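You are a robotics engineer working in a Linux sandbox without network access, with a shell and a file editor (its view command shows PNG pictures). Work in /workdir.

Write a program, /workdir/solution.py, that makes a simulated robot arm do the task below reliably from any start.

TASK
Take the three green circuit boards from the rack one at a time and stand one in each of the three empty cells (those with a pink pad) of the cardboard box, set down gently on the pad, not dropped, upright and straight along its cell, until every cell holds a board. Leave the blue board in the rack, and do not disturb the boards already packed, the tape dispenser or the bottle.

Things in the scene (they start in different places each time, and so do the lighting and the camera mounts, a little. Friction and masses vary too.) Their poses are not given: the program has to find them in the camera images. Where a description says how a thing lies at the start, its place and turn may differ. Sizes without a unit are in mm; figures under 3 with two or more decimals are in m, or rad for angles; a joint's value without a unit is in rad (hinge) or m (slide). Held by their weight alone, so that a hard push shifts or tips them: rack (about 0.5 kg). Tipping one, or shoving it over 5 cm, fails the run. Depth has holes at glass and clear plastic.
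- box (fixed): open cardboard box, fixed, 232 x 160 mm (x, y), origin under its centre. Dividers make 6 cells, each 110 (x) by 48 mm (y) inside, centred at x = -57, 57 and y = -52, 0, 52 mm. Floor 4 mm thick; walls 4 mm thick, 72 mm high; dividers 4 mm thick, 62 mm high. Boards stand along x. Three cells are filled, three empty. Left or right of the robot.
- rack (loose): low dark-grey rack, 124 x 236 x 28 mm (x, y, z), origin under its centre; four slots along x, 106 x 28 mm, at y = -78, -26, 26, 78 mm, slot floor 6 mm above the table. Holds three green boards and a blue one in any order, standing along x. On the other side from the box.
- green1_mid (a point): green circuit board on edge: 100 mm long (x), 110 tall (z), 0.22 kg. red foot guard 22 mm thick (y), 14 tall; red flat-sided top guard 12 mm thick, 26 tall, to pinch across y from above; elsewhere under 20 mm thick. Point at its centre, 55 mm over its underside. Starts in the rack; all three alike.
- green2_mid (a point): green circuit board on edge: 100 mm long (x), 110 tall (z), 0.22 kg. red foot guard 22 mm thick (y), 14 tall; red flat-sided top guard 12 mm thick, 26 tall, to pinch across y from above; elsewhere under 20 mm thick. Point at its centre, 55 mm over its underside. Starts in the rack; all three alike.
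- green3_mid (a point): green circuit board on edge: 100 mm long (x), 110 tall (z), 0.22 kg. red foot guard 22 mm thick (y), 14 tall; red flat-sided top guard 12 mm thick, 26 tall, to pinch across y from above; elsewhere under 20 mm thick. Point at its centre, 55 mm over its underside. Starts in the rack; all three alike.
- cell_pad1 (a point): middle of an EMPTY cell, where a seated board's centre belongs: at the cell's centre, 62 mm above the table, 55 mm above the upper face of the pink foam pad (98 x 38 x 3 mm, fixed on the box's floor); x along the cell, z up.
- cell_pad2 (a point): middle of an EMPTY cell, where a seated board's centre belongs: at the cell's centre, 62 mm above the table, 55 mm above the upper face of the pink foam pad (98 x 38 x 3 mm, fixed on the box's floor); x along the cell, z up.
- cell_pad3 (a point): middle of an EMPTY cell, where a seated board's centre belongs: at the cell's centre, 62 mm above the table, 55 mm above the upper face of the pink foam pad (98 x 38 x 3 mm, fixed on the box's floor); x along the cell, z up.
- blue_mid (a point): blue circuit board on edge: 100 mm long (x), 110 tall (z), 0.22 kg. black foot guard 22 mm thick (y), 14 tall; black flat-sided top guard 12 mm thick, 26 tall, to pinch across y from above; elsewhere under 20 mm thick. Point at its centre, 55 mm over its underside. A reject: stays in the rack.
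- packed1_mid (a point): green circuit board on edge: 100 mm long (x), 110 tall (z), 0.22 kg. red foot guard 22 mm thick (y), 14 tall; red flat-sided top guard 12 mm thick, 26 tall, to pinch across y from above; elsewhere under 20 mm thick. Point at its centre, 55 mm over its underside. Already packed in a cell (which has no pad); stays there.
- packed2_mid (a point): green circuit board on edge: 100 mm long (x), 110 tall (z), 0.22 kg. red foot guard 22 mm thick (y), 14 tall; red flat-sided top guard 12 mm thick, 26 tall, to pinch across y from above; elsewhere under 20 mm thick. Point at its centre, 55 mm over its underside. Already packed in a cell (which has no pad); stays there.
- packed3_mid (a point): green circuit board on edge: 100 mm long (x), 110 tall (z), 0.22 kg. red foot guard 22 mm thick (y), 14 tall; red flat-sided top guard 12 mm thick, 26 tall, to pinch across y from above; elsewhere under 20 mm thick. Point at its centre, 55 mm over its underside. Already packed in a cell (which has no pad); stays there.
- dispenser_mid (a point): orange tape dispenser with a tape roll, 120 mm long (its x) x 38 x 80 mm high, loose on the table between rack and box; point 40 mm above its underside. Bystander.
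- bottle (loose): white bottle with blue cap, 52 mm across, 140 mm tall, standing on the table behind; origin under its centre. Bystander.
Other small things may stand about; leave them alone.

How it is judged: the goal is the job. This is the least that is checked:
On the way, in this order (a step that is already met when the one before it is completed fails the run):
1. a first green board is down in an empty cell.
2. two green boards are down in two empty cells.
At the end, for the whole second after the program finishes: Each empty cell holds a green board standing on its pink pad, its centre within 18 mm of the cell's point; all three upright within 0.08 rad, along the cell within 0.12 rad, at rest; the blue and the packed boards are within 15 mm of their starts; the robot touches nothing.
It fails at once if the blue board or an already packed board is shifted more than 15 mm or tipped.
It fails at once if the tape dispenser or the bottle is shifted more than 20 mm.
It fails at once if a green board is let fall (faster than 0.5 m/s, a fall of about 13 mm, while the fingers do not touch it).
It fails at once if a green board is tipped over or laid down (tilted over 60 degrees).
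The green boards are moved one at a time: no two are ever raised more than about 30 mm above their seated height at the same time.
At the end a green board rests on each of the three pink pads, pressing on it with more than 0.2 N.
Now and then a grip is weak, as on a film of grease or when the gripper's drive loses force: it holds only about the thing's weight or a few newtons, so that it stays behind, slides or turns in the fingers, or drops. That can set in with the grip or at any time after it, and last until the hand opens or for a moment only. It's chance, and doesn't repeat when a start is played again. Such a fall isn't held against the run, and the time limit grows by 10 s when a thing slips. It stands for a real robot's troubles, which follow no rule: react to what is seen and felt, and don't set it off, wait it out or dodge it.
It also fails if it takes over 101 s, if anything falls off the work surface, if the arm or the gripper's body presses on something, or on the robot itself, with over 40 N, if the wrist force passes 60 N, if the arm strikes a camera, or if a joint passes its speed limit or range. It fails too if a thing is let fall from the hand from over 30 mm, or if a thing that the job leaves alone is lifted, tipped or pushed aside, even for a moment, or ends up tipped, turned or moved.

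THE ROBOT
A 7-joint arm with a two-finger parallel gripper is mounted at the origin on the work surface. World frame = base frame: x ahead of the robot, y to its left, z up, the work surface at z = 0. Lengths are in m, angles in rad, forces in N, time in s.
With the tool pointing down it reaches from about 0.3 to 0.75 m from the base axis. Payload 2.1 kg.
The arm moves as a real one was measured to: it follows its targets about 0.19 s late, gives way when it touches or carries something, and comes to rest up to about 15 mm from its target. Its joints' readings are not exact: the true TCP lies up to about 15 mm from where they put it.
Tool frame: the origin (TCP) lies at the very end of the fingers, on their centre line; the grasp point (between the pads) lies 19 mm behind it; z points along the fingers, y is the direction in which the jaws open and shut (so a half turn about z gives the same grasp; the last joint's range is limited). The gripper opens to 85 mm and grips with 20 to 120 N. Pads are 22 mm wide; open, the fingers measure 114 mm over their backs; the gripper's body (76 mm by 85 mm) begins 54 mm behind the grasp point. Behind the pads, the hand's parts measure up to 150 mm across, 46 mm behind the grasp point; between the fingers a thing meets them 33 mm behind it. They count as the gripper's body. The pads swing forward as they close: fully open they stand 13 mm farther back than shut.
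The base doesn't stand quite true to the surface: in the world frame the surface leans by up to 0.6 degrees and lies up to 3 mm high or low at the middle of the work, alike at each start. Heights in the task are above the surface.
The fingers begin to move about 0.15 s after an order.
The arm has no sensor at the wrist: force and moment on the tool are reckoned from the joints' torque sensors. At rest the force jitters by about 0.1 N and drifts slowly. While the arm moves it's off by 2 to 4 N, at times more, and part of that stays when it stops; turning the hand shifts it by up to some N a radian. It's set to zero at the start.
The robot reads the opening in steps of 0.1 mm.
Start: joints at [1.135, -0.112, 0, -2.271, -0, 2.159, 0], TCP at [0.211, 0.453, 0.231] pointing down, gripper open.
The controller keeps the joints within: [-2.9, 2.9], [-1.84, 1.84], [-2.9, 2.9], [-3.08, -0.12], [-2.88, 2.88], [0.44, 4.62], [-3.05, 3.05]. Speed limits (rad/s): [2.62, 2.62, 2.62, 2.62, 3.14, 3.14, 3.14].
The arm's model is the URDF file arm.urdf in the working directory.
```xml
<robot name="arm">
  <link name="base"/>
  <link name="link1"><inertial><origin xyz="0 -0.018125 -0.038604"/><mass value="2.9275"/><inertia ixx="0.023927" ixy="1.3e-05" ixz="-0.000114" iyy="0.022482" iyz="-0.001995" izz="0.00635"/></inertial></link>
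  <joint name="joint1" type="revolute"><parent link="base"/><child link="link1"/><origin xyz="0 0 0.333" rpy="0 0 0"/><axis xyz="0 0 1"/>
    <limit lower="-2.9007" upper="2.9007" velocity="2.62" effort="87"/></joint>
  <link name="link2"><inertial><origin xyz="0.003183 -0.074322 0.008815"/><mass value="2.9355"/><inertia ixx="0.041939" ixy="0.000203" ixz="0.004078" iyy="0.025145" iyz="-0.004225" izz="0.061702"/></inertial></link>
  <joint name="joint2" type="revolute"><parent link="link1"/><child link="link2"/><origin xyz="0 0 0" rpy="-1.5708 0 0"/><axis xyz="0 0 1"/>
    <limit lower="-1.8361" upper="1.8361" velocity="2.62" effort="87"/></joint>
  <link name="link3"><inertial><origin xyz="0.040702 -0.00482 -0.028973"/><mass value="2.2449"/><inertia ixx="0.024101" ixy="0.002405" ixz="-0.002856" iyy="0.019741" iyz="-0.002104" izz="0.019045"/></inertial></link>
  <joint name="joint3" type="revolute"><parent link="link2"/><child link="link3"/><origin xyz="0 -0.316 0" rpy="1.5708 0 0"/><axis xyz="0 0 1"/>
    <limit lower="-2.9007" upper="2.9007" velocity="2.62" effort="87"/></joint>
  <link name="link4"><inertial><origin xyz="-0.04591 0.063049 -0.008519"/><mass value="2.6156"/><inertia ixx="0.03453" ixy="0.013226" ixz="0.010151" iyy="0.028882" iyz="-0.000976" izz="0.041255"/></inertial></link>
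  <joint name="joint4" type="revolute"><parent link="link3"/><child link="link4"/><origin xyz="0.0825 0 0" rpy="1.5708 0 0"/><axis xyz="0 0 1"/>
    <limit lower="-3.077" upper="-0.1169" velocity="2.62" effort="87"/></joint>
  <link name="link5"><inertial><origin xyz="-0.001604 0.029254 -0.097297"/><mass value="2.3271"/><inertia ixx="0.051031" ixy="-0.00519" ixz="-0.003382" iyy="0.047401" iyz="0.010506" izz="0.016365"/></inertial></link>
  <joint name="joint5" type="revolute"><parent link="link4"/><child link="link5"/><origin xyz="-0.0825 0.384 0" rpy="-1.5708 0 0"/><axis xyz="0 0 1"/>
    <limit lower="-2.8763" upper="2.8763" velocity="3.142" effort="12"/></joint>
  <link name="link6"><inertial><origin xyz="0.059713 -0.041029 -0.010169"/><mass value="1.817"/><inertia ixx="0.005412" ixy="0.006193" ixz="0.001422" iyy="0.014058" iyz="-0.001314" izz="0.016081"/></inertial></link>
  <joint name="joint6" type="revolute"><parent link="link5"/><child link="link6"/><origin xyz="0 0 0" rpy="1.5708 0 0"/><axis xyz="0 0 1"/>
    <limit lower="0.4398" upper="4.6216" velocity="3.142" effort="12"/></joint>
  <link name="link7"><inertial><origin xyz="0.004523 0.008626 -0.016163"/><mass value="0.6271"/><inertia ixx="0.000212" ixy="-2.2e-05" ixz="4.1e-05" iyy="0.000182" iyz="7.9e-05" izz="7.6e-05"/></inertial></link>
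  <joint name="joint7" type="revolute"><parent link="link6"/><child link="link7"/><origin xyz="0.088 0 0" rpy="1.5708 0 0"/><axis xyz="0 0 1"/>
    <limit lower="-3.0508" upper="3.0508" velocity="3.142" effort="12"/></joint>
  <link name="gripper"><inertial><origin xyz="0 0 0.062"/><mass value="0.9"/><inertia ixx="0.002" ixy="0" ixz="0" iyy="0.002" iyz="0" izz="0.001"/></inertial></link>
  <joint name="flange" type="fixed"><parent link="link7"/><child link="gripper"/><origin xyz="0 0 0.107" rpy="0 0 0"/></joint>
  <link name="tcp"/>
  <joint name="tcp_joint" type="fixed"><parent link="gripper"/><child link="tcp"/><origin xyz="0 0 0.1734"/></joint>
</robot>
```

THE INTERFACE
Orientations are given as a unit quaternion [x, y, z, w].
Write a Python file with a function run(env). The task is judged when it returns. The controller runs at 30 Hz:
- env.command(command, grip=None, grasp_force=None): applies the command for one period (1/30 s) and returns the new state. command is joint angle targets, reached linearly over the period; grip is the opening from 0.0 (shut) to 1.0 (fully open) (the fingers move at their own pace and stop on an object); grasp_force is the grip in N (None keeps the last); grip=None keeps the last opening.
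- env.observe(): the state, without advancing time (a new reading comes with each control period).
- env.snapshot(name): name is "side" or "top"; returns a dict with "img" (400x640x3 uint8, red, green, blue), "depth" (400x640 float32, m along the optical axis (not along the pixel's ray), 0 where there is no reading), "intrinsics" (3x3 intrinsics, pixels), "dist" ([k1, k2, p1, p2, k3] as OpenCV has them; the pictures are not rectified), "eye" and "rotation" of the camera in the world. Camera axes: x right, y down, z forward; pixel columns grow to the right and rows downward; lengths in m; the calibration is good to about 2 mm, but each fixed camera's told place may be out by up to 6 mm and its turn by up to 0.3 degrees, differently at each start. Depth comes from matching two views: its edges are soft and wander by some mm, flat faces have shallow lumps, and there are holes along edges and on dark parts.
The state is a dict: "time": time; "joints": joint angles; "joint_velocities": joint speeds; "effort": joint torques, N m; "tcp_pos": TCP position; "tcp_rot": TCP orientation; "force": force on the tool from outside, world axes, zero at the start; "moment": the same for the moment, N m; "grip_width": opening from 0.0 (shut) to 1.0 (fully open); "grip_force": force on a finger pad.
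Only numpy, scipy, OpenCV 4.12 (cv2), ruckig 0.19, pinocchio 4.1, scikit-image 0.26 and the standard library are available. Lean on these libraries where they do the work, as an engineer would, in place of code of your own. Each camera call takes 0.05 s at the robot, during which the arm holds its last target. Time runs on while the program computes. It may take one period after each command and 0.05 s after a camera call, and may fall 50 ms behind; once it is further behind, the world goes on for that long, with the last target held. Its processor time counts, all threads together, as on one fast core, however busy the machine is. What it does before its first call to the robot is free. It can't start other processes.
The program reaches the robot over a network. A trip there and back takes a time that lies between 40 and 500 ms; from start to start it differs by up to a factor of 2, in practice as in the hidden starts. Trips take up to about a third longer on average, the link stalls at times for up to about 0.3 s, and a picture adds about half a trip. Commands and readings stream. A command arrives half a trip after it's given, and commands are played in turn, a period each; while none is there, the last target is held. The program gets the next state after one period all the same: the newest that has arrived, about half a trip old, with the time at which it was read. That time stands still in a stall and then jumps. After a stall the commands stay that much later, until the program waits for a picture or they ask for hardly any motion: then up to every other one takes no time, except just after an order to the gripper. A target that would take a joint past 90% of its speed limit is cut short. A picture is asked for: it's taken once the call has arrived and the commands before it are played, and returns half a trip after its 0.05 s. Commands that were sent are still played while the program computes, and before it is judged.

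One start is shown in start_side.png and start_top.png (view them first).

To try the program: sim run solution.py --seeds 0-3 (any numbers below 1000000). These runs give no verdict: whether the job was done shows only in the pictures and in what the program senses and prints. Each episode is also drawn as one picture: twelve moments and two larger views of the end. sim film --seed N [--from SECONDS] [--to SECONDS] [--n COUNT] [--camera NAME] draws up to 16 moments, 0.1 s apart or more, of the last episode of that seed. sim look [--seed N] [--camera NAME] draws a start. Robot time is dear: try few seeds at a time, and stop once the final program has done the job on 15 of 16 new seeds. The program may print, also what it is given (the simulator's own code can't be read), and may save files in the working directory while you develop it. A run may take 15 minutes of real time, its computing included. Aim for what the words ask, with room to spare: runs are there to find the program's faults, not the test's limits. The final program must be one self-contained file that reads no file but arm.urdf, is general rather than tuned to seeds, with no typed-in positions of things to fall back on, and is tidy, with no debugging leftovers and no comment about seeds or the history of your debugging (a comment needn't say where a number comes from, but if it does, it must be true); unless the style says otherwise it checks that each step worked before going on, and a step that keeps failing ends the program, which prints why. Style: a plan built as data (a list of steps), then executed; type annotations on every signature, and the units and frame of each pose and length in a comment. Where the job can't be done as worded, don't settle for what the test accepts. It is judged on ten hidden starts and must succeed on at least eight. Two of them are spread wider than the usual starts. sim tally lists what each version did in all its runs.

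View /workdir/start_side.png

View /workdir/start_top.png

```bash
cd /workdir; ls -la; sim --help; sim run --help; sim look --help; sim film --help; nproc; python -V
```

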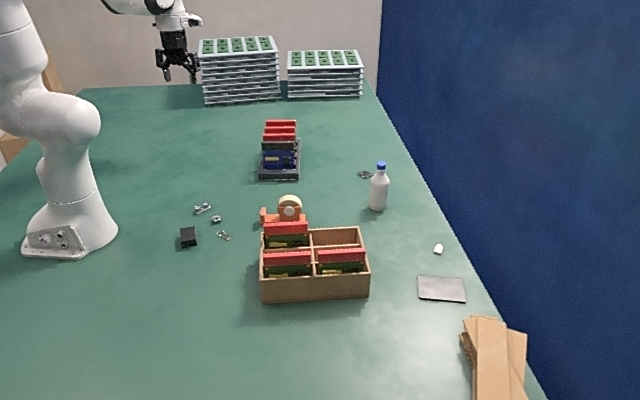

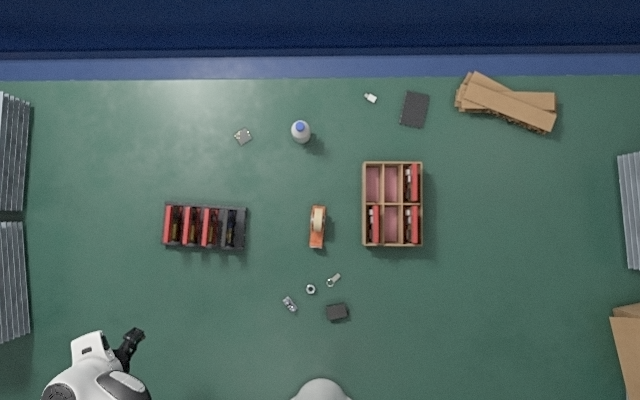

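```text
total 700
drwxr-xr-x  3 agent agent   4096 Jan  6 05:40 .
drwxr-xr-x 23 root  root    4096 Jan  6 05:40 ..
-rw-r--r--  1 agent agent   3548 Jan  1  1970 arm.urdf
drwxr-xr-x  2 agent agent   4096 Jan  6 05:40 pics
-rw-r--r--  1 agent agent 364093 Jan  1  1970 start_side.png
-rw-r--r--  1 agent agent 334019 Jan  1  1970 start_top.png
usage: sim [-h] {run,look,film,tally} ...

positional arguments:
  {run,look,film,tally}

options:
  -h, --help            show this help message and exit
usage: sim run [-h] [--seeds SEEDS] [--film] program

positional arguments:
  program

options:
  -h, --help     show this help message and exit
  --seeds SEEDS
  --film
usage: sim look [-h] [--seed SEED] [--camera CAMERA]

options:
  -h, --help       show this help message and exit
  --seed SEED
  --camera CAMERA
usage: sim film [-h] [--seed SEED] [--from START] [--to STOP] [--n N]
                [--camera CAMERA]

options:
  -h, --help       show this help message and exit
  --seed SEED
  --from START
  --to STOP
  --n N
  --camera CAMERA
4
Python 3.13.15
```

```bash
cd /workdir; mkdir -p data; cat > grab.py <<'E'
import pickle, os, numpy as np
def run(env):
    s=env.observe(); out={'s':s,'top':[], 'side':[]}
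    for i in range(3):
        for c in ('top','side'):
            out[c].append(env.snapshot(c)); 
    print(env.observe()['time'])
    n=int(out['top'][0]['eye'][0]*1e7)%100000
    pickle.dump(out,open(f'data/g{n}.pkl','wb'))
    print(n,s)
    for c in ('top','side'):
        print({k:v for k,v in out[c][0].items() if k not in('img','depth')})
E
sim run grab.py --seeds 0-7; ls data pics
```

```text
seed 0: ran (2.43 s)
  peaks (forces smoothed over 0.04 s; joint_speed as a share of its limit): {'wrist_N': 0.06, 'joint_speed': 0.0}
  printed:
    1.0917
    66335 {'time': 0.0, 'joints': array([ 1.13498566e+00, -1.11910391e-01, -2.50560115e-07, -2.27019090e+00,
           -2.75665402e-07,  2.15925348e+00,  2.72725534e-05]), 'joint_velocities': array([-0.00186881, -0.00078219, -0.00147371, -0.00036059,  0.00065553,
            0.00286337,  0.00030788]), 'effort': array([-2.98424520e-02, -2.67623129e+01, -1.46552988e-01,  2.26145215e+01,
            6.55782422e-01,  2.33653307e+00, -2.44054609e-02]), 'tcp_pos': array([0.21120444, 0.45354652, 0.23175104]), 'tcp_rot': array([ 8.43258534e-01,  5.37507961e-01,  4.10282624e-04, -2.61417706e-04]), 'force': array([0., 0., 0.]), 'moment': array([-0.00295682, -0.00191258, -0.00444753]), 'grip_force': 0.0, 'grip_width': 0.9994262295081966}
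    {'intrinsics': array([[489.36449463,   0.        , 309.08219639],
           [  0.        , 489.36449463, 193.00808472],
           [  0.        ,   0.        ,   1.        ]]), 'dist': array([-0.00356492,  0.        ,  0.        ,  0.        ,  0.        ]), 'eye': array([5.16633550e-01, 6.85758508e-04, 1.40000784e+00]), 'rotation': array([-0.7040967 ,  0.7094045 , -0.02054754,  0.02389334])}
    {'intrinsics': array([[439.82994237,   0.        , 315.26147705],
           [  0.        , 439.82994237, 194.46154665],
           [  0.        ,   0.        ,   1.        ]]), 'dist': array([-0.00400993,  0.        ,  0.        ,  0.        ,  0.        ]), 'eye': array([ 0.52962114, -0.94964247,  0.68158984]), 'rotation': array([ 0.87637081, -0.02848239,  0.02073082, -0.48034695])}
seed 1: ran (2.69 s)
  peaks (forces smoothed over 0.04 s; joint_speed as a share of its limit): {'wrist_N': 0.06, 'joint_speed': 0.0}
  printed:
    1.325
    90929 {'time': 0.0, 'joints': array([ 1.13500311e+00, -1.11894397e-01, -2.45882371e-05, -2.27020827e+00,
            4.65417082e-06,  2.15929964e+00, -7.22162445e-06]), 'joint_velocities': array([-0.0016003 , -0.00010027,  0.00202953,  0.00122791,  0.00088602,
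            0.00146959,  0.00083395]), 'effort': array([-2.92479839e-02, -2.67578895e+01, -1.44426495e-01,  2.26197871e+01,
            6.59722737e-01,  2.33823196e+00, -2.44747196e-02]), 'tcp_pos': array([0.21120809, 0.45354917, 0.23173924]), 'tcp_rot': array([ 8.43251806e-01,  5.37518510e-01,  4.13850229e-04, -2.67723413e-04]), 'force': array([0., 0., 0.]), 'moment': array([ 0.00438887, -0.01004152,  0.00297089]), 'grip_force': 0.0, 'grip_width': 0.9994262295081966}
    {'intrinsics': array([[489.36449463,   0.        , 309.08219639],
           [  0.        , 489.36449463, 193.00808472],
           [  0.        ,   0.        ,   1.        ]]), 'dist': array([-0.00356492,  0.        ,  0.        ,  0.        ,  0.        ]), 'eye': array([0.49909293, 0.01112   , 1.4211074 ]), 'rotation': array([-0.69937746,  0.71385165, -0.02213075,  0.02823521])}
    {'intrinsics': array([[439.82994237,   0.        , 315.26147705],
           [  0.        , 439.82994237, 194.46154665],
           [  0.        ,   0.        ,   1.        ]]), 'dist': array([-0.00400993,  0.        ,  0.        ,  0.        ,  0.        ]), 'eye': array([ 0.5291641 , -0.93540847,  0.69610117]), 'rotation': array([ 0.87896332, -0.04443745,  0.01129386, -0.47468016])}
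seed 2: ran (2.46 s)
  peaks (forces smoothed over 0.04 s; joint_speed as a share of its limit): {'wrist_N': 0.06, 'joint_speed': 0.0}
  printed:
    1.1167
    5135 {'time': 0.0, 'joints': array([ 1.13502660e+00, -1.11893800e-01, -1.33641340e-05, -2.27019253e+00,
           -1.43326499e-05,  2.15931365e+00,  4.40876055e-06]), 'joint_velocities': array([ 0.00111203,  0.00063235,  0.0011474 , -0.00169923,  0.00065935,
            0.00053267,  0.00026635]), 'effort': array([ -0.02992225, -26.76194964,  -0.15103763,  22.61447323,
             0.65699426,   2.33683328,  -0.02919007]), 'tcp_pos': array([0.21120012, 0.45356452, 0.23174731]), 'tcp_rot': array([ 8.43242784e-01,  5.37532650e-01,  4.30715897e-04, -2.68377615e-04]), 'force': array([0., 0., 0.]), 'moment': array([ 0.00110532,  0.00576653, -0.00314067]), 'grip_force': 0.0, 'grip_width': 0.9994262295081966}
    {'intrinsics': array([[489.36449463,   0.        , 309.08219639],
           [  0.        , 489.36449463, 193.00808472],
           [  0.        ,   0.        ,   1.        ]]), 'dist': array([-0.00356492,  0.        ,  0.        ,  0.        ,  0.        ]), 'eye': array([0.51051351, 0.02804004, 1.42654668]), 'rotation': array([ 0.71199716, -0.70131856,  0.02934256, -0.0187437 ])}
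    {'intrinsics': array([[439.82994237,   0.        , 315.26147705],
           [  0.        , 439.82994237, 194.46154665],
           [  0.        ,   0.        ,   1.        ]]), 'dist': array([-0.00400993,  0.        ,  0.        ,  0.        ,  0.        ]), 'eye': array([ 0.52540182, -0.93162004,  0.71787699]), 'rotation': array([ 0.88515549, -0.03378933,  0.02517141, -0.46338368])}
seed 3: ran (2.5 s)
  peaks (forces smoothed over 0.04 s; joint_speed as a share of its limit): {'wrist_N': 0.06, 'joint_speed': 0.0}
  printed:
    1.1583
    35418 {'time': 0.0, 'joints': array([ 1.13500967e+00, -1.11896940e-01, -3.07945952e-05, -2.27019451e+00,
            2.81420475e-05,  2.15929045e+00,  9.91171719e-06]), 'joint_velocities': array([ 1.53553351e-04,  9.94748549e-04, -3.15366626e-04, -1.27170871e-03,
           -2.30253376e-04, -1.04144120e-03,  2.68916261e-05]), 'effort': array([-2.54313408e-02, -2.67600607e+01, -1.48728214e-01,  2.26104335e+01,
            6.56879261e-01,  2.33940073e+00, -2.35515356e-02]), 'tcp_pos': array([0.21120541, 0.45355431, 0.23174594]), 'tcp_rot': array([ 8.43259804e-01,  5.37505959e-01,  4.11405974e-04, -2.78169445e-04]), 'force': array([0., 0., 0.]), 'moment': array([-0.00292098, -0.00406069, -0.0062095 ]), 'grip_force': 0.0, 'grip_width': 0.9994262295081966}
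    {'intrinsics': array([[489.36449463,   0.        , 309.08219639],
           [  0.        , 489.36449463, 193.00808472],
           [  0.        ,   0.        ,   1.        ]]), 'dist': array([-0.00356492,  0.        ,  0.        ,  0.        ,  0.        ]), 'eye': array([0.52354181, 0.01123611, 1.42736816]), 'rotation': array([ 0.71507065, -0.69870332,  0.00973141, -0.01982262])}
    {'intrinsics': array([[439.82994237,   0.        , 315.26147705],
           [  0.        , 439.82994237, 194.46154665],
           [  0.        ,   0.        ,   1.        ]]), 'dist': array([-0.00400993,  0.        ,  0.        ,  0.        ,  0.        ]), 'eye': array([ 0.50916634, -0.92579309,  0.68240833]), 'rotation': array([ 0.87798847, -0.03219313,  0.02339964, -0.47702443])}
seed 4: ran (3.09 s)
  peaks (forces smoothed over 0.04 s; joint_speed as a share of its limit): {'wrist_N': 0.06, 'joint_speed': 0.0}
  printed:
    1.725
    1435 {'time': 0.0, 'joints': array([ 1.13500722e+00, -1.11893663e-01, -1.82921419e-05, -2.27018052e+00,
            8.29454748e-06,  2.15928926e+00, -2.79590397e-05]), 'joint_velocities': array([-5.63507988e-04, -8.37130977e-04, -7.95986793e-04,  7.24704794e-05,
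            4.73986300e-04, -2.92018463e-04,  2.21307466e-05]), 'effort': array([ -0.02833484, -26.76552952,  -0.15034467,  22.61528443,
             0.654867  ,   2.3426566 ,  -0.03026164]), 'tcp_pos': array([0.21120655, 0.45355959, 0.23175054]), 'tcp_rot': array([ 8.43243985e-01,  5.37530772e-01,  4.20239860e-04, -2.73172437e-04]), 'force': array([0., 0., 0.]), 'moment': array([ 0.01153364, -0.00828394,  0.01238581]), 'grip_force': 0.0, 'grip_width': 0.9994262295081966}
    {'intrinsics': array([[489.36449463,   0.        , 309.08219639],
           [  0.        , 489.36449463, 193.00808472],
           [  0.        ,   0.        ,   1.        ]]), 'dist': array([-0.00356492,  0.        ,  0.        ,  0.        ,  0.        ]), 'eye': array([ 0.50014351, -0.00200486,  1.42441194]), 'rotation': array([ 0.71058415, -0.70255131,  0.01936973, -0.03341609])}
    {'intrinsics': array([[439.82994237,   0.        , 315.26147705],
           [  0.        , 439.82994237, 194.46154665],
           [  0.        ,   0.        ,   1.        ]]), 'dist': array([-0.00400993,  0.        ,  0.        ,  0.        ,  0.        ]), 'eye': array([ 0.54477356, -0.96264651,  0.7104912 ]), 'rotation': array([ 0.87966401, -0.0118853 ,  0.00783718, -0.47538253])}
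seed 5: ran (2.67 s)
  peaks (forces smoothed over 0.04 s; joint_speed as a share of its limit): {'wrist_N': 0.06, 'joint_speed': 0.0}
  printed:
    1.3167
    90608 {'time': 0.0, 'joints': array([ 1.13501099e+00, -1.11912167e-01, -2.28299107e-05, -2.27022112e+00,
            1.16097390e-05,  2.15926733e+00, -3.32447119e-05]), 'joint_velocities': array([-0.00093324, -0.00164939,  0.00060537, -0.00038921,  0.00057912,
           -0.00224007, -0.00104248]), 'effort': array([-2.64898435e-02, -2.67666039e+01, -1.46290548e-01,  2.26083975e+01,
            6.54068784e-01,  2.33573473e+00, -2.26003354e-02]), 'tcp_pos': array([0.21119721, 0.45354021, 0.23173944]), 'tcp_rot': array([ 8.43243267e-01,  5.37531918e-01,  4.00798677e-04, -2.62714791e-04]), 'force': array([0., 0., 0.]), 'moment': array([-0.00097472,  0.00260903,  0.0041823 ]), 'grip_force': 0.0, 'grip_width': 0.9994262295081966}
    {'intrinsics': array([[489.36449463,   0.        , 309.08219639],
           [  0.        , 489.36449463, 193.00808472],
           [  0.        ,   0.        ,   1.        ]]), 'dist': array([-0.00356492,  0.        ,  0.        ,  0.        ,  0.        ]), 'eye': array([0.50906081, 0.02302143, 1.41226336]), 'rotation': array([-0.70112374,  0.71242284, -0.0238532 ,  0.01761282])}
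    {'intrinsics': array([[439.82994237,   0.        , 315.26147705],
           [  0.        , 439.82994237, 194.46154665],
           [  0.        ,   0.        ,   1.        ]]), 'dist': array([-0.00400993,  0.        ,  0.        ,  0.        ,  0.        ]), 'eye': array([ 0.51218033, -0.93875503,  0.70149654]), 'rotation': array([ 0.87535201, -0.04622498,  0.0139243 , -0.48106987])}
seed 6: ran (2.79 s)
  peaks (forces smoothed over 0.04 s; joint_speed as a share of its limit): {'wrist_N': 0.06, 'joint_speed': 0.0}
  printed:
    1.4417
    62235 {'time': 0.0, 'joints': array([ 1.13498409e+00, -1.11915033e-01, -2.34602489e-05, -2.27020200e+00,
           -2.01323240e-05,  2.15931063e+00, -3.05000206e-06]), 'joint_velocities': array([ 8.84384317e-05, -9.80876768e-04, -5.38958993e-04,  2.08289778e-04,
            1.43473605e-04, -4.04202368e-04,  1.96021888e-04]), 'effort': array([-2.45835716e-02, -2.67581187e+01, -1.46364211e-01,  2.26153150e+01,
            6.52114193e-01,  2.33910066e+00, -2.75630561e-02]), 'tcp_pos': array([0.21122367, 0.45355056, 0.23175338]), 'tcp_rot': array([ 8.43254034e-01,  5.37514997e-01,  4.35407558e-04, -2.69157513e-04]), 'force': array([0., 0., 0.]), 'moment': array([0.00507415, 0.00184654, 0.00235342]), 'grip_force': 0.0, 'grip_width': 0.9994262295081966}
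    {'intrinsics': array([[489.36449463,   0.        , 309.08219639],
           [  0.        , 489.36449463, 193.00808472],
           [  0.        ,   0.        ,   1.        ]]), 'dist': array([-0.00356492,  0.        ,  0.        ,  0.        ,  0.        ]), 'eye': array([ 0.53622358, -0.00299176,  1.4145462 ]), 'rotation': array([ 0.71134563, -0.70240901,  0.01593152, -0.0188457 ])}
    {'intrinsics': array([[439.82994237,   0.        , 315.26147705],
           [  0.        , 439.82994237, 194.46154665],
           [  0.        ,   0.        ,   1.        ]]), 'dist': array([-0.00400993,  0.        ,  0.        ,  0.        ,  0.        ]), 'eye': array([ 0.52975139, -0.94916742,  0.69485498]), 'rotation': array([ 0.87559791, -0.01148996,  0.02255589, -0.48237695])}
seed 7: ran (2.35 s)
  peaks (forces smoothed over 0.04 s; joint_speed as a share of its limit): {'wrist_N': 0.06, 'joint_speed': 0.0}
  printed:
    1.0083
    59155 {'time': 0.0, 'joints': array([ 1.13499048e+00, -1.11893067e-01, -2.71786360e-05, -2.27022782e+00,
            8.43522987e-06,  2.15927298e+00, -3.96732088e-06]), 'joint_velocities': array([ 5.05103163e-05,  1.39452648e-04,  1.55385157e-03, -1.41292523e-03,
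            4.46387183e-04,  7.94163292e-04, -6.65484538e-04]), 'effort': array([-2.07660596e-02, -2.67650169e+01, -1.53721020e-01,  2.26194084e+01,
            6.54541765e-01,  2.33177745e+00, -2.40803499e-02]), 'tcp_pos': array([0.21120761, 0.45353185, 0.23172735]), 'tcp_rot': array([ 8.43257339e-01,  5.37509852e-01,  3.92881694e-04, -2.56391072e-04]), 'force': array([0., 0., 0.]), 'moment': array([-0.00619388,  0.00414795,  0.01123706]), 'grip_force': 0.0, 'grip_width': 0.9994262295081966}
    {'intrinsics': array([[489.36449463,   0.        , 309.08219639],
           [  0.        , 489.36449463, 193.00808472],
           [  0.        ,   0.        ,   1.        ]]), 'dist': array([-0.00356492,  0.        ,  0.        ,  0.        ,  0.        ]), 'eye': array([0.49591551, 0.00179801, 1.4050569 ]), 'rotation': array([ 0.71682673, -0.69619169,  0.01933003, -0.03321016])}
    {'intrinsics': array([[439.82994237,   0.        , 315.26147705],
           [  0.        , 439.82994237, 194.46154665],
           [  0.        ,   0.        ,   1.        ]]), 'dist': array([-0.00400993,  0.        ,  0.        ,  0.        ,  0.        ]), 'eye': array([ 0.51114679, -0.95403576,  0.70196685]), 'rotation': array([ 0.87912504, -0.04279351,  0.00974824, -0.47456595])}
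8 run
data:
g1435.pkl
g35418.pkl
g5135.pkl
g59155.pkl
g62235.pkl
g66335.pkl
g90608.pkl
g90929.pkl

pics:
```

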